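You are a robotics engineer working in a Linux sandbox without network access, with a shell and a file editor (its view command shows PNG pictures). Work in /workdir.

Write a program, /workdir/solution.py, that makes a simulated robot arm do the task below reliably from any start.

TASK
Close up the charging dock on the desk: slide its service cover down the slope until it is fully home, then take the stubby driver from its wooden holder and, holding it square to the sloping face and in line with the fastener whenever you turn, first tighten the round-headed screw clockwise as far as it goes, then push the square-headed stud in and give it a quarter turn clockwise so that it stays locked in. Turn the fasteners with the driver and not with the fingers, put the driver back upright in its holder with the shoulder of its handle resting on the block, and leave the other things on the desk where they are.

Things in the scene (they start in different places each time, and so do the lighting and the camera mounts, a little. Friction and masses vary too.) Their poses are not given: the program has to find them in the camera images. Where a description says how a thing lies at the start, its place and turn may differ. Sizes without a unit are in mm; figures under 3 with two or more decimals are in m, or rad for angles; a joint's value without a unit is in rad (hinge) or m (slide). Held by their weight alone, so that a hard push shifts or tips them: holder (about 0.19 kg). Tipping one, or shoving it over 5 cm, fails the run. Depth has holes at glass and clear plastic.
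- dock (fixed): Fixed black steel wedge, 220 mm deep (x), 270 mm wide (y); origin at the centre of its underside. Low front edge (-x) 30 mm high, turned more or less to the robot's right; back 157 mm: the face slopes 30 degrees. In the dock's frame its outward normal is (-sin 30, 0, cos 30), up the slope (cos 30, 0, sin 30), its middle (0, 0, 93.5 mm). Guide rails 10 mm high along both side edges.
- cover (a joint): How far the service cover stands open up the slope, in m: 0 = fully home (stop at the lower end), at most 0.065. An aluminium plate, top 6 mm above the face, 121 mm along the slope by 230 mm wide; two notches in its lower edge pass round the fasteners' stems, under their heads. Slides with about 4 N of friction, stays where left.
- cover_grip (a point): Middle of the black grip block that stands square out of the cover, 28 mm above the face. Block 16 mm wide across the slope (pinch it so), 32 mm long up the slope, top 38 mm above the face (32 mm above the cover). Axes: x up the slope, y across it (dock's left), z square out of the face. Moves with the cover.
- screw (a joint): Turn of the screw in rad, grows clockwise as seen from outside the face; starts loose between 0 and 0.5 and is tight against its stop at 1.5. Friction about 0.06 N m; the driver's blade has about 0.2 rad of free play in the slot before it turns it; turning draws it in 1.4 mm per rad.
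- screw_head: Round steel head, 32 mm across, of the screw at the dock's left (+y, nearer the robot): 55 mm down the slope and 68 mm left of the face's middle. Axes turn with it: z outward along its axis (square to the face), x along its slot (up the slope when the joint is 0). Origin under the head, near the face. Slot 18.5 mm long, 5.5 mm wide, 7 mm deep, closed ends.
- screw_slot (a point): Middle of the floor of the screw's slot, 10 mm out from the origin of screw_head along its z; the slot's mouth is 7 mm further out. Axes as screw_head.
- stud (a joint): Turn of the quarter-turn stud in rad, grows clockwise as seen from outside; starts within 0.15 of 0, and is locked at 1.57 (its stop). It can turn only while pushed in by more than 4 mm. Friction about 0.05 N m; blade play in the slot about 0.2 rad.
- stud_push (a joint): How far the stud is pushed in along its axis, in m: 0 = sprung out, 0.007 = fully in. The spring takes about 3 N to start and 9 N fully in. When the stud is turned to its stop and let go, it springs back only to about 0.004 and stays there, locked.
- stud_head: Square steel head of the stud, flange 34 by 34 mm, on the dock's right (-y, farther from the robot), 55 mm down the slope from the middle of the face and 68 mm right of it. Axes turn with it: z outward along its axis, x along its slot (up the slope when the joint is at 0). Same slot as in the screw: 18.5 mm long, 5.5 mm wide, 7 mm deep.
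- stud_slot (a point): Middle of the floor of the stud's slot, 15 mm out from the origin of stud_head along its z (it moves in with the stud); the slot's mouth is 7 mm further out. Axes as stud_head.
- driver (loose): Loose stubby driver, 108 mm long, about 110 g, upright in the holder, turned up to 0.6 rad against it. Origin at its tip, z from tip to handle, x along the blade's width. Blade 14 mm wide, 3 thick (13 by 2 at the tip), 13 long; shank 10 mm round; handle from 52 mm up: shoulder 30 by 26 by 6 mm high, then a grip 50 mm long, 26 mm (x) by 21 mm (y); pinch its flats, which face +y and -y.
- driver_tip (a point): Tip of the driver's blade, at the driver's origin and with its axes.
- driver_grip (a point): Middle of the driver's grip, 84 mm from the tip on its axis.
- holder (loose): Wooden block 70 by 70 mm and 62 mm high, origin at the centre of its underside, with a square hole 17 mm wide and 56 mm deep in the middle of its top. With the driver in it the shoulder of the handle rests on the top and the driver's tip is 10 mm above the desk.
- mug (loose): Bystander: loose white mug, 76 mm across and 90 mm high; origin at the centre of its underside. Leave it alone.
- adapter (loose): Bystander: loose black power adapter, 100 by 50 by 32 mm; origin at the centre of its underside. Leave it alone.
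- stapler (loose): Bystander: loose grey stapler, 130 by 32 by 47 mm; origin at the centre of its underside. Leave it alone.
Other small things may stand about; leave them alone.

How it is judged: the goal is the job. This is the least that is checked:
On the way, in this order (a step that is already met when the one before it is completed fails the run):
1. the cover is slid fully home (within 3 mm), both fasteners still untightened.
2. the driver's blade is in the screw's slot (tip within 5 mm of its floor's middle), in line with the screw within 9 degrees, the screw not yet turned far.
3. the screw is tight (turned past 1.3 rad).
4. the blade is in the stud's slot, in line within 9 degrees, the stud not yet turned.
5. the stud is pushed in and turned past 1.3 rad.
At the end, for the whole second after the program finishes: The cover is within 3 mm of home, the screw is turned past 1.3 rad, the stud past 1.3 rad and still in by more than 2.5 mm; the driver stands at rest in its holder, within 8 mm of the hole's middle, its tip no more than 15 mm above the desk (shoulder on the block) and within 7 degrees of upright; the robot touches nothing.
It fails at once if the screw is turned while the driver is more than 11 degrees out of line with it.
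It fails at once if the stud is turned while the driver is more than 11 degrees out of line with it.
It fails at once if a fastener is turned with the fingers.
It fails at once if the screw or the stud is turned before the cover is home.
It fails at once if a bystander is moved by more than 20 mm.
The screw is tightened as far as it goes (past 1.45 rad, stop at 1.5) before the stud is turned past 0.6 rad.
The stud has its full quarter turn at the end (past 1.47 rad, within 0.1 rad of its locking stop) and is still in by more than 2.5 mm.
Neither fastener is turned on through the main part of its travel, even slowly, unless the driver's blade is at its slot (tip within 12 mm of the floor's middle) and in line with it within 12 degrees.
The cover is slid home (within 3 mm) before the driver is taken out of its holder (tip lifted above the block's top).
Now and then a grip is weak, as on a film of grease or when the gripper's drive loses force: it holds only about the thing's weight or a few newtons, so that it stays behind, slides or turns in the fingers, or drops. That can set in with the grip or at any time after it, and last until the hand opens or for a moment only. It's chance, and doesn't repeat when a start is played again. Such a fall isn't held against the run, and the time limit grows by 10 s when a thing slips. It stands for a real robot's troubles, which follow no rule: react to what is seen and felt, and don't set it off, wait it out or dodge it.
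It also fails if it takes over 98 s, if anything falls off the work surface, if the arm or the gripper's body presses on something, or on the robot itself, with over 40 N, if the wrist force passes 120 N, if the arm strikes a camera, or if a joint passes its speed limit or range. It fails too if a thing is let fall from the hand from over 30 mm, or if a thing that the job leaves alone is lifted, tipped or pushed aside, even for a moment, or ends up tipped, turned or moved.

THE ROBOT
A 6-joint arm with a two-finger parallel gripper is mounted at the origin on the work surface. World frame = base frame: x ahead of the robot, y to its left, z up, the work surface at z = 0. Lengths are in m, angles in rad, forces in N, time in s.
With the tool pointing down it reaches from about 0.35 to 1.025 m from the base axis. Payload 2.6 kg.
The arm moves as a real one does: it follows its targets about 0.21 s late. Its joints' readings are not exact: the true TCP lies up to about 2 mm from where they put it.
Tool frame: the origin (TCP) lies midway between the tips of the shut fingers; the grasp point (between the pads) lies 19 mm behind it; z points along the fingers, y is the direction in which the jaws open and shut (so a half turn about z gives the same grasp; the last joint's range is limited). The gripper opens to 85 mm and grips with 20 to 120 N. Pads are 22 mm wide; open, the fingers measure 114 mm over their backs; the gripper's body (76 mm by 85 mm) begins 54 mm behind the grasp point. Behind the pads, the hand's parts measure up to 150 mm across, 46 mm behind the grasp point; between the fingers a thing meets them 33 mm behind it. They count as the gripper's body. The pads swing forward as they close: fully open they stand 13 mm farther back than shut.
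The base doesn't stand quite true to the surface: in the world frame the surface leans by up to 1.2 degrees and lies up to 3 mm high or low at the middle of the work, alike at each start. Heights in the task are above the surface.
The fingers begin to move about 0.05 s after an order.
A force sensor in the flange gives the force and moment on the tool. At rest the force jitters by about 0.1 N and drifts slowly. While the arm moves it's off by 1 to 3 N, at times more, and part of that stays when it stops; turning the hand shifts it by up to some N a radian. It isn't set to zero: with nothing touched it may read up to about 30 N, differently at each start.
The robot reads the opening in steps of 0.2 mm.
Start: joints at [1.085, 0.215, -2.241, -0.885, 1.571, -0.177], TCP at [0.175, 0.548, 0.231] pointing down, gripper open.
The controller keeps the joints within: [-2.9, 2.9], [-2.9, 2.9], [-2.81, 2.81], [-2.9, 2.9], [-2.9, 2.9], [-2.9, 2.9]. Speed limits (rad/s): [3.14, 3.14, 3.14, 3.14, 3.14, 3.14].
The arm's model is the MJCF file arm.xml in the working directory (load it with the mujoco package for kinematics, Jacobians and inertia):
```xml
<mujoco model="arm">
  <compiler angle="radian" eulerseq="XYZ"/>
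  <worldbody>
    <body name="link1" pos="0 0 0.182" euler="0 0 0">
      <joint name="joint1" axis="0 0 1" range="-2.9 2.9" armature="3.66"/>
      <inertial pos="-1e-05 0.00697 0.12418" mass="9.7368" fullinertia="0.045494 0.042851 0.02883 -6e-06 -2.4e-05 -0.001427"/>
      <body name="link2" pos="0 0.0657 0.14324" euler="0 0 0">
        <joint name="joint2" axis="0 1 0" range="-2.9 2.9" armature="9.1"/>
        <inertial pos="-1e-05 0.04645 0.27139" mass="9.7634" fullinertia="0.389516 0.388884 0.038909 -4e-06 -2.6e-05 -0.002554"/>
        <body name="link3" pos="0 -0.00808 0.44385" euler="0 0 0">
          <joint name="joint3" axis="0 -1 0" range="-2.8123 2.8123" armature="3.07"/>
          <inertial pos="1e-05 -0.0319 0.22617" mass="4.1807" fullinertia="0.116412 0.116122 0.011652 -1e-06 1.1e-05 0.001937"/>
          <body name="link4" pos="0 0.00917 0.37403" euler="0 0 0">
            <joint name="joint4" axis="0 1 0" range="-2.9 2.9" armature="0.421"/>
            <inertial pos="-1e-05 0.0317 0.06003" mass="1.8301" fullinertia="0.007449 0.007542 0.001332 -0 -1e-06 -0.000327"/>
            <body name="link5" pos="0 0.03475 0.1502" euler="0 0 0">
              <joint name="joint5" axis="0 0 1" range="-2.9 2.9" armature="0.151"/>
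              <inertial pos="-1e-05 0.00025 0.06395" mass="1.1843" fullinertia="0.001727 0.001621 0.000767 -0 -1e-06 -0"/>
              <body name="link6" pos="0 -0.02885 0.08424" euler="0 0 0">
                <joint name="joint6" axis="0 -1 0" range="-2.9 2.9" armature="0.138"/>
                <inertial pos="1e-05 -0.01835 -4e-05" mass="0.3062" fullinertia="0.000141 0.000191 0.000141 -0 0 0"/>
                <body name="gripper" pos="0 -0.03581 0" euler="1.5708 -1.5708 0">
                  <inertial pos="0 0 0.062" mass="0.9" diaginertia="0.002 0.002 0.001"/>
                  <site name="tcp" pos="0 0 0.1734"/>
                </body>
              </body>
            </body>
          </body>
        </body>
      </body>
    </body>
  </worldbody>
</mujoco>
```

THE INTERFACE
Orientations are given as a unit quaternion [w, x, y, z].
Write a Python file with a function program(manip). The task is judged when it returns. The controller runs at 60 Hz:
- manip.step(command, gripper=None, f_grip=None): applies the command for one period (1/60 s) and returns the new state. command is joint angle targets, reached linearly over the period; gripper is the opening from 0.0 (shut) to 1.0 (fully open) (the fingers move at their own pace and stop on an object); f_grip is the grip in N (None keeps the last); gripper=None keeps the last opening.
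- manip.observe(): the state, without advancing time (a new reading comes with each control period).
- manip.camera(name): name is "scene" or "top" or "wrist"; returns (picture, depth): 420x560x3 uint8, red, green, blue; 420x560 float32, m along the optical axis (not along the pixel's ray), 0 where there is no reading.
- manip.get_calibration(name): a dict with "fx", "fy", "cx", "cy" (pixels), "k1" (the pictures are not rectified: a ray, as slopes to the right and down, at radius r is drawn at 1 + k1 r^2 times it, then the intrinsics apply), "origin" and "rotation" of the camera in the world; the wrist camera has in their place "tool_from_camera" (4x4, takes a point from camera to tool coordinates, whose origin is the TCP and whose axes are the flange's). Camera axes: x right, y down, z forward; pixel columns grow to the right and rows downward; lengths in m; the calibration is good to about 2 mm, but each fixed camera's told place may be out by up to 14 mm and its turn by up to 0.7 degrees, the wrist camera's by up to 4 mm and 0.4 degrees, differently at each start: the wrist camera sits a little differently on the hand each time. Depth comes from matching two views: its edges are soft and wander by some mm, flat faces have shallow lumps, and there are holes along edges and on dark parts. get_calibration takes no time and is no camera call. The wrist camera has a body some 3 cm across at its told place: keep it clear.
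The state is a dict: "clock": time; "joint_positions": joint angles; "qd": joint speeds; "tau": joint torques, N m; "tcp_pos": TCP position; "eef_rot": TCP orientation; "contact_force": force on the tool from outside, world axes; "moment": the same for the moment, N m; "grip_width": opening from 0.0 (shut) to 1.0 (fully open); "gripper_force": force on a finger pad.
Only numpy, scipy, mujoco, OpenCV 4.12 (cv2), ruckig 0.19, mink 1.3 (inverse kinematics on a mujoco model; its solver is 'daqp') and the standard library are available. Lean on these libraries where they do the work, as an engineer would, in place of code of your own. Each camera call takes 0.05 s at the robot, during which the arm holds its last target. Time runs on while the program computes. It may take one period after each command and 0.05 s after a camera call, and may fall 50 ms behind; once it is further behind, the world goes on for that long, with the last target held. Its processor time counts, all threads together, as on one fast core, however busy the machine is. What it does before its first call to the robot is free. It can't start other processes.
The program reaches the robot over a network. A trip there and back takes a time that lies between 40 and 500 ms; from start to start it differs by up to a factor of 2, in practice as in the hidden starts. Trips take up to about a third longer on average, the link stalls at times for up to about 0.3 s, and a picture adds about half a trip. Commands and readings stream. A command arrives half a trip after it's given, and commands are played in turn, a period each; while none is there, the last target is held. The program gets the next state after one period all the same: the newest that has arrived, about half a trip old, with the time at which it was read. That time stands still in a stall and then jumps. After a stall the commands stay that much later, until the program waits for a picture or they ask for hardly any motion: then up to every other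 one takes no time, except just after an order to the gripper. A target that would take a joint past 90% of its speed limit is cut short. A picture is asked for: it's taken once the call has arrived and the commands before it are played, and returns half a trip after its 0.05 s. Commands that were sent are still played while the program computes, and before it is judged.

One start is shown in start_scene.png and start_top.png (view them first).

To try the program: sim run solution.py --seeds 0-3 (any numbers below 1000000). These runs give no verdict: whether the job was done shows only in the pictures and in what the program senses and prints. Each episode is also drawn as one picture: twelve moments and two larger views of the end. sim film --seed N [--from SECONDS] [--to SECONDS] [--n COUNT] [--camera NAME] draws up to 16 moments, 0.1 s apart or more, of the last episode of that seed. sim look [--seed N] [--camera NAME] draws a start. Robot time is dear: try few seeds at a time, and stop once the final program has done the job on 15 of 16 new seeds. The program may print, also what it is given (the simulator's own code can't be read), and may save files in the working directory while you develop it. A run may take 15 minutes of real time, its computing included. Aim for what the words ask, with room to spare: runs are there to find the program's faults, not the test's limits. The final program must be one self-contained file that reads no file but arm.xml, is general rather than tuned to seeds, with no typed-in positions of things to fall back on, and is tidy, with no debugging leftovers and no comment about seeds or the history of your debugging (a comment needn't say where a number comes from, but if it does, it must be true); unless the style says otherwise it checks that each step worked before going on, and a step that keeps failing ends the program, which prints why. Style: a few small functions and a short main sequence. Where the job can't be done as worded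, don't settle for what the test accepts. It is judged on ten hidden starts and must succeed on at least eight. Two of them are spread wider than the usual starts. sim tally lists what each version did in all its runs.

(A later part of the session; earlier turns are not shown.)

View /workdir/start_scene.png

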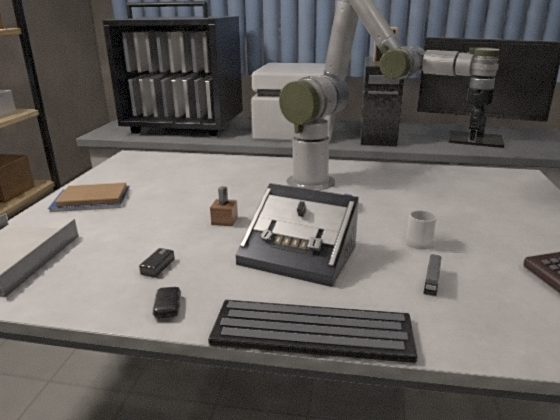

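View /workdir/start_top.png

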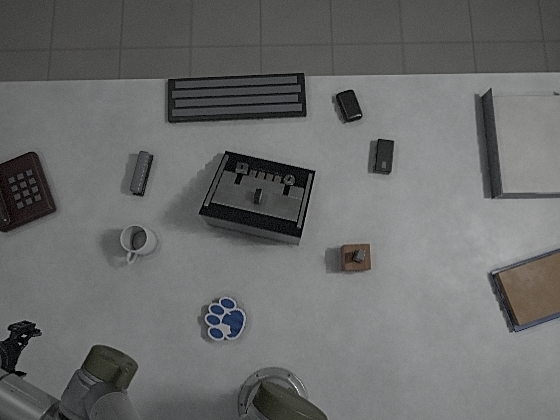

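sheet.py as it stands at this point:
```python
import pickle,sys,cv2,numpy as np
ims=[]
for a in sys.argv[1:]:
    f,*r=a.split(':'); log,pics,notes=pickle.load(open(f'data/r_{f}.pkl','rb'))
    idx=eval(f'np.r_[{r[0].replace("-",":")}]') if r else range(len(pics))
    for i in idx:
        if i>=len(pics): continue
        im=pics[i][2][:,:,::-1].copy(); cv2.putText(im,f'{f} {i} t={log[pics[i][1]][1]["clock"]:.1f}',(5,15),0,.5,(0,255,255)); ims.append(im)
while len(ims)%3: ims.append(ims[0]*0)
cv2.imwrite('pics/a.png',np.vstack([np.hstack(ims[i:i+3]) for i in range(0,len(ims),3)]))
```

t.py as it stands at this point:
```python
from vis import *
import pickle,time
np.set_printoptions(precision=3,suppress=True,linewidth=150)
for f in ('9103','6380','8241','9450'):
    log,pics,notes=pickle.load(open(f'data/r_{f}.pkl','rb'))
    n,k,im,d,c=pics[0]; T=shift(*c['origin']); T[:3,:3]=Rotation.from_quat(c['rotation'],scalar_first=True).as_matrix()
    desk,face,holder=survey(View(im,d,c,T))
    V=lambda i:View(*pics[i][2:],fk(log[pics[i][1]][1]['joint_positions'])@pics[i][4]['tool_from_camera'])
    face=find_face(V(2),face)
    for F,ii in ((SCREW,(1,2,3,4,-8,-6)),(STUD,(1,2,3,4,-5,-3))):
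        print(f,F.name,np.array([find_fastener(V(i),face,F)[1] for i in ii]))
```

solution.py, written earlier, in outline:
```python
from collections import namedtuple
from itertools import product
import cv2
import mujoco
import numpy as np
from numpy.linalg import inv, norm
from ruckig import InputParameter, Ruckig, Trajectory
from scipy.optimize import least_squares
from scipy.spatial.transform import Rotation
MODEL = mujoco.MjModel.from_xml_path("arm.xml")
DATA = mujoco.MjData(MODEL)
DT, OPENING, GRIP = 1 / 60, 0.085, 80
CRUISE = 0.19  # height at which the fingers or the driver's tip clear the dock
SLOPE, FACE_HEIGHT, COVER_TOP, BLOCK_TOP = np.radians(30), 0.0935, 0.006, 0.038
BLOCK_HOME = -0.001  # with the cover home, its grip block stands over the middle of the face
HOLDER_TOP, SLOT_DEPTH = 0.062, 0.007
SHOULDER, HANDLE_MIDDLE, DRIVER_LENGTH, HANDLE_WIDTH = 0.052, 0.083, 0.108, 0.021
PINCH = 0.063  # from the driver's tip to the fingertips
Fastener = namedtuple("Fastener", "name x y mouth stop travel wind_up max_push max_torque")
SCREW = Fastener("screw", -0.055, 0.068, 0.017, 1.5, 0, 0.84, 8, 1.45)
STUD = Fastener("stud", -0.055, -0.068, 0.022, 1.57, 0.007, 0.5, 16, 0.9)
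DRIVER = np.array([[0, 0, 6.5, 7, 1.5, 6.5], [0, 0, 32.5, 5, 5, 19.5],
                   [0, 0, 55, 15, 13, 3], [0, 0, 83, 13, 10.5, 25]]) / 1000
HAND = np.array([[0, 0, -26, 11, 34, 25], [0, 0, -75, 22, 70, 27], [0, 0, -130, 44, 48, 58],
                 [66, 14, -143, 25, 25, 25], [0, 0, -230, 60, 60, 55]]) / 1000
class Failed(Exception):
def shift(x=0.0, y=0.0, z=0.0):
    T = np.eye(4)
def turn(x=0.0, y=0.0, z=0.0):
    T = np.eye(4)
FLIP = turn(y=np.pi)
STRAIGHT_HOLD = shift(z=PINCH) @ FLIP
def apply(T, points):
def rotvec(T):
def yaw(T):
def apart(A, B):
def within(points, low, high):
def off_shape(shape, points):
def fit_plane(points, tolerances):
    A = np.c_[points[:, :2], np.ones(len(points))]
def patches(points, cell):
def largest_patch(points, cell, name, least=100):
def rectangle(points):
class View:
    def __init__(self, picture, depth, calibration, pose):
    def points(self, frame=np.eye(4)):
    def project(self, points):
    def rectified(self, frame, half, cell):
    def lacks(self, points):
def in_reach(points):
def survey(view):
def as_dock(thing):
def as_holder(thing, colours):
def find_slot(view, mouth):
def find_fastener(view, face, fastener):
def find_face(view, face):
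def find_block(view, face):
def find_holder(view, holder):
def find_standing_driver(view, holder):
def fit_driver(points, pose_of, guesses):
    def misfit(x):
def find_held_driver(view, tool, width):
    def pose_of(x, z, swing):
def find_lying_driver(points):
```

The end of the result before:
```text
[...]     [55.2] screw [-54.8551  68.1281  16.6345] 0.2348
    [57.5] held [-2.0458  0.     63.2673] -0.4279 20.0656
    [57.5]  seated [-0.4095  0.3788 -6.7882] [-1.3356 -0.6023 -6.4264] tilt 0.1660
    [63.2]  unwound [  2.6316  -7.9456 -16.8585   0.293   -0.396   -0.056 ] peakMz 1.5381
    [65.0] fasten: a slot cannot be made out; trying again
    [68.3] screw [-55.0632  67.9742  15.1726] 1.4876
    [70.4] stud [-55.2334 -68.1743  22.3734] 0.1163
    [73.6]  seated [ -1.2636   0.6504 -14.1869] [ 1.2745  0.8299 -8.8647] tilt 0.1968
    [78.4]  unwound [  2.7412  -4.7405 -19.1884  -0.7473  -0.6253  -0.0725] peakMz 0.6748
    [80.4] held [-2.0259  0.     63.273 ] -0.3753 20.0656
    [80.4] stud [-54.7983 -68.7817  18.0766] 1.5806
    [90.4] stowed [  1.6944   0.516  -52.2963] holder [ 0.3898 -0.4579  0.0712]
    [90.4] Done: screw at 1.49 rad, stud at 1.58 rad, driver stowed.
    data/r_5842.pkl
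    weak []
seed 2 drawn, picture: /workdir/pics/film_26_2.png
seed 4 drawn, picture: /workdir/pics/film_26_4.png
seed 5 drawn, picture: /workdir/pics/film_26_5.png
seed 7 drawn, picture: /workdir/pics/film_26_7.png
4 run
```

```bash
cd /workdir; mkdir -p keep; cp data/r_{8241,6650,7779,5842}.pkl keep/; python - <<'E'
import pickle
for f in ('8241','6650','7779','5842'):
    log,pics,n=pickle.load(open(f'data/r_{f}.pkl','rb')); print(f,[(i,p[0][0],round(log[p[1]][1]['clock'])) for i,p in enumerate(pics)][6:26])
E
python sheet.py 8241:11-13 6650:8-10 7779:8-10,17 5842:9-11 5842:11 6650:12 5842:19
```

View /workdir/pics/a.png

```text
8241 [(6, 'w', 18), (7, 'w', 23), (8, 'w', 25), (9, 'w', 33), (10, 'w', 36), (11, 't', 38), (12, 'w', 40), (13, 't', 43), (14, 'w', 45), (15, 't', 48), (16, 'w', 50), (17, 't', 52), (18, 'w', 54), (19, 't', 57), (20, 'w', 59), (21, 't', 61), (22, 'w', 63), (23, 't', 66), (24, 'w', 68), (25, 't', 70)]
6650 [(6, 'w', 19), (7, 'w', 24), (8, 't', 26), (9, 'w', 28), (10, 'w', 34), (11, 't', 37), (12, 'w', 39), (13, 't', 42), (14, 'w', 44), (15, 't', 46), (16, 'w', 48), (17, 't', 50), (18, 'w', 52), (19, 'w', 58), (20, 't', 61), (21, 'w', 63), (22, 't', 65), (23, 'w', 68), (24, 't', 70), (25, 'w', 72)]
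7779 [(6, 'w', 18), (7, 'w', 23), (8, 't', 25), (9, 'w', 27), (10, 't', 30), (11, 'w', 32), (12, 't', 34), (13, 'w', 36), (14, 't', 39), (15, 'w', 41), (16, 't', 43), (17, 'w', 46), (18, 't', 49), (19, 'w', 51), (20, 't', 53), (21, 'w', 55), (22, 't', 57), (23, 'w', 59), (24, 't', 62), (25, 'w', 64)]
5842 [(6, 'w', 18), (7, 'w', 23), (8, 'w', 23), (9, 't', 26), (10, 'w', 28), (11, 'w', 33), (12, 'w', 39), (13, 'w', 41), (14, 'w', 47), (15, 'w', 50), (16, 'w', 55), (17, 'w', 57), (18, 'w', 65), (19, 'w', 68), (20, 'w', 70), (21, 'w', 74), (22, 'w', 80), (23, 'w', 81), (24, 'w', 85), (25, 'w', 87)]
```

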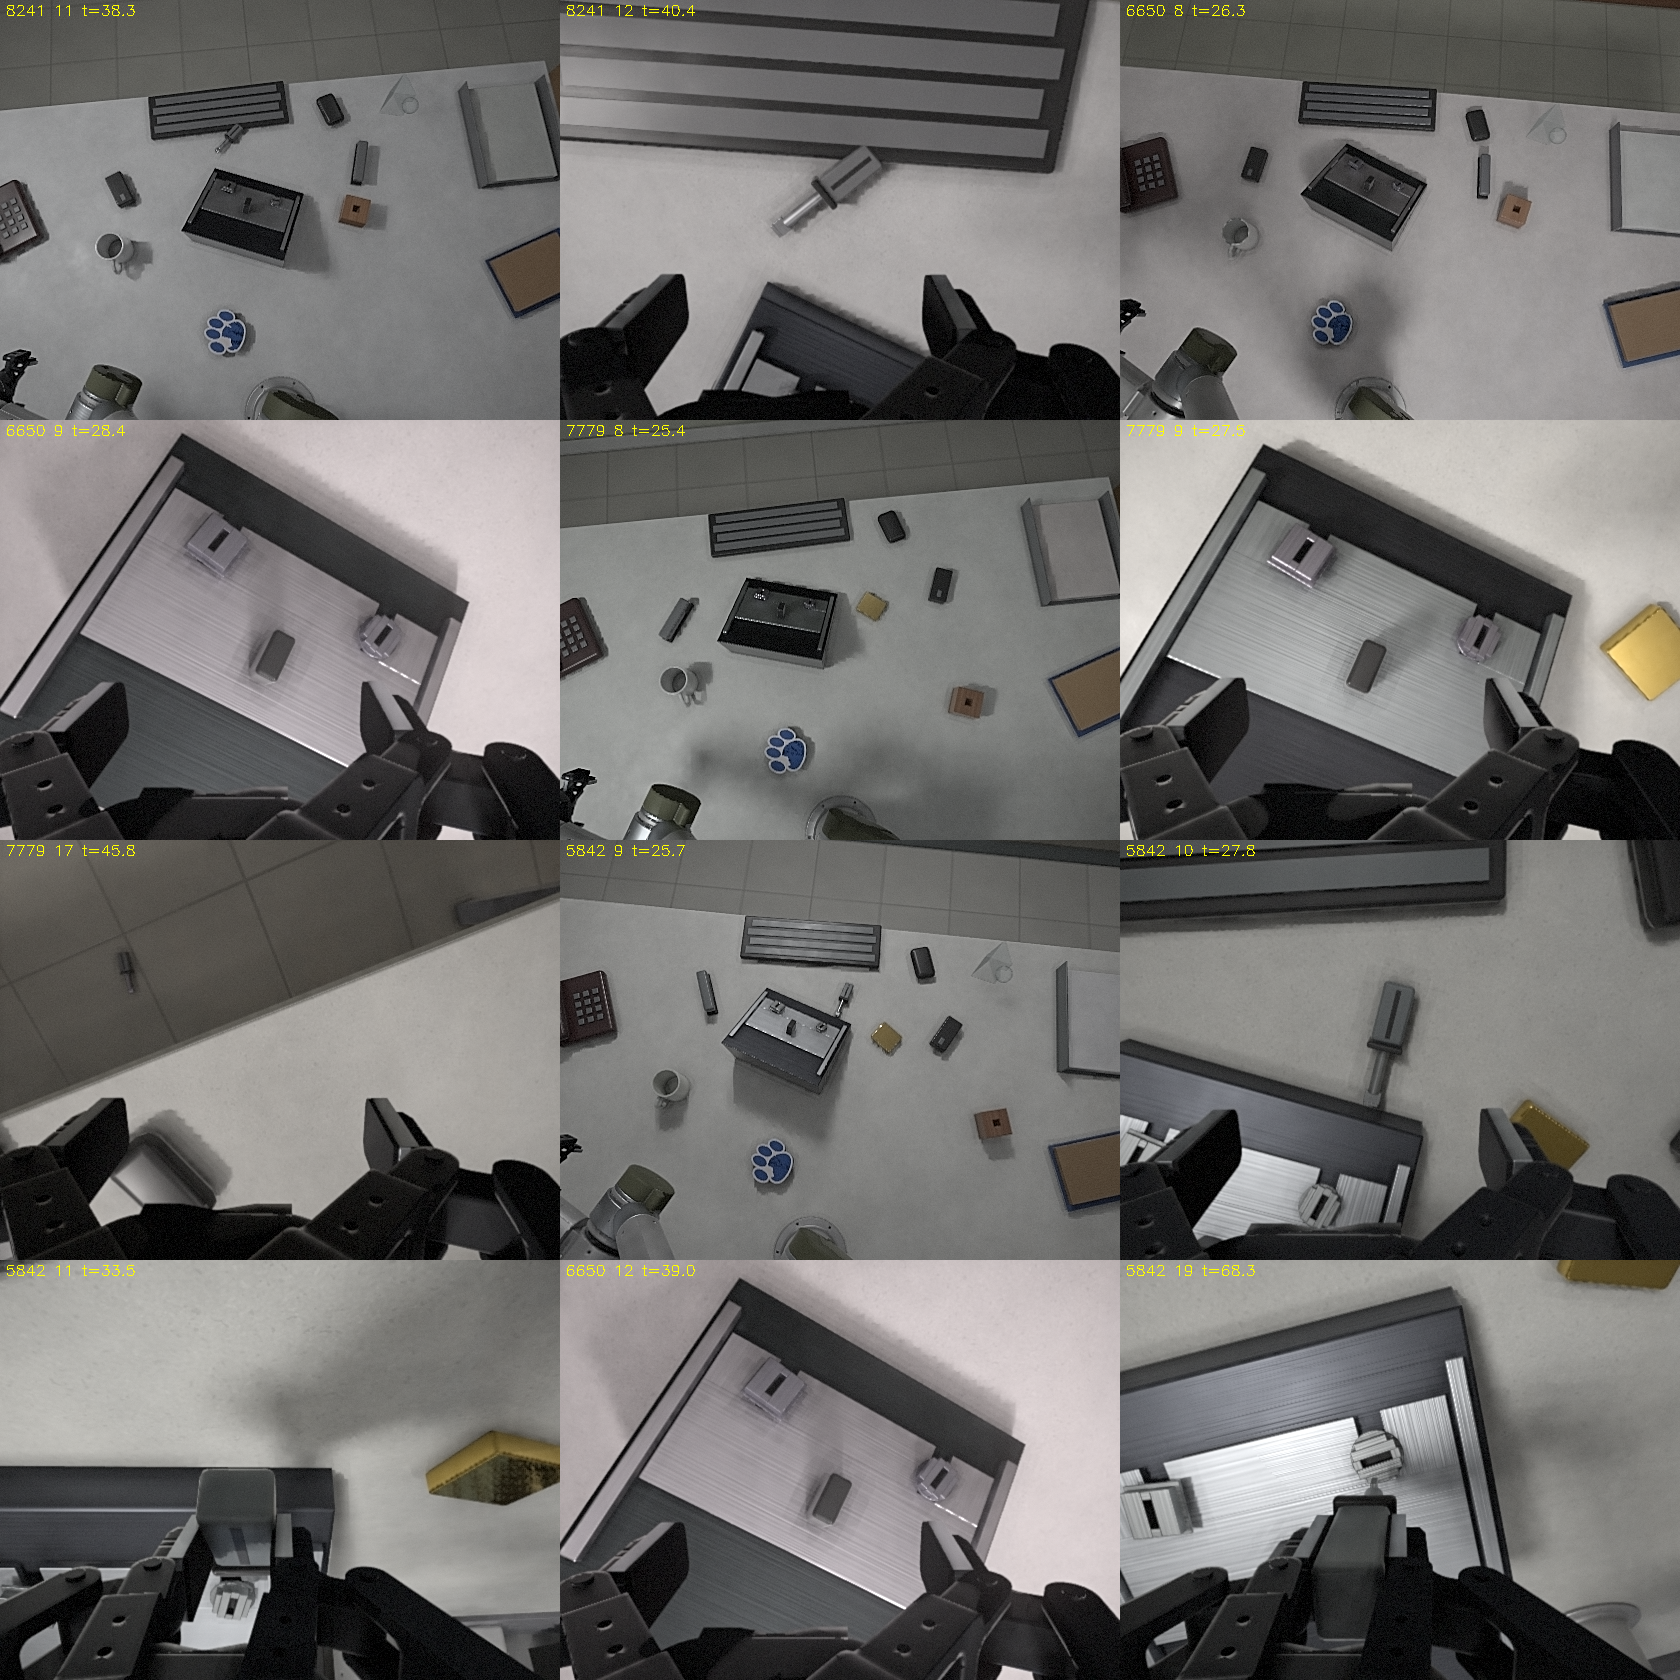

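```bash
cd /workdir; cat > off.py <<'E'
from solution import *
import pickle
np.set_printoptions(precision=3,suppress=True,linewidth=150)
class Rec:
    def __init__(s,fn):
        s.log,s.pics,_=pickle.load(open(fn,'rb')); s.fix=np.eye(4)
        s.scene=sc=Scene(s.V(0)); T=[];P=[]; ab=sc.over_dock()
        for i in (1,2):
            sc.face=find_face(s.V(i),sc.face); T.append((inv(ab)@s.tool(i))[:2,:2]); P.append(apply(inv(ab)@sc.face,[SCREW.x,0,SCREW.mouth])[:2])
        s.fix=shift(*np.linalg.solve(T[0]-T[1],P[1]-P[0])); sc.face=s.tool(2)@s.fix@inv(s.tool(2))@sc.face
        for i in (5,6,7):
            try: sc.holder=find_holder(s.V(i),sc.holder); break
            except Failed: pass
    def tool(s,i): return fk(s.log[s.pics[i][1]][1]['joint_positions'])
    def V(s,i):
        n,k,im,d,c=s.pics[i]
        if n=='wrist': return View(im,d,c,s.tool(i)@s.fix@c['tool_from_camera'])
        T=shift(*c['origin']); T[:3,:3]=Rotation.from_quat(c['rotation'],scalar_first=True).as_matrix(); return View(im,d,c,T)
E
cat > t.py <<'E'
from off import *
ims=[]
for f,i in (('8241',11),('6650',8),('7779',8),('5842',9)):
    r=Rec(f'keep/r_{f}.pkl'); sc=r.scene
    for j in (i,i+1):
        v=r.V(j); p=v.points()
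        if j==i: p=p[in_reach(p)]; e=np.eye(4)
        else: e=sc.top_camera_error(r.tool(j)); p=p[p[:,2]<.17]
        n=new_points(sc,p,e); im=v.picture[:,:,::-1].copy(); u=np.int32(v.project(n)[0]+.5); im[u[:,1].clip(0,419),u[:,0].clip(0,559)]=(0,0,255); ims.append(im)
        print(f,j,np.sort(np.bincount(patches(n,.005)))[::-1][:5])
v=r.V(18); ims.append(v.picture[:,:,::-1])
cv2.imwrite('pics/a.png',np.vstack([np.hstack(ims[i:i+3]) for i in range(0,9,3)]))
g,_=v.rectified(sc.face@shift(SCREW.x,SCREW.y,.015),.022,.0001); cv2.imwrite('pics/b.png',g)
E
python t.py
```

View /workdir/pics/a.png

View /workdir/pics/b.png

```text
8241 11 [114  29  28  26  19]
8241 12 [2382  237  222  165  157]
6650 8 [33 15  9  9  5]
6650 9 [2290  749  554  521  353]
7779 8 [64 18 15 11 11]
7779 9 [422 421 297 286 259]
5842 9 [194  18  14  13  10]
5842 10 [2743  910  354  302   90]
[ WARN:0@4.047] global loadsave.cpp:1063 imwrite_ Unsupported depth image for selected encoder is fallbacked to CV_8U.
```

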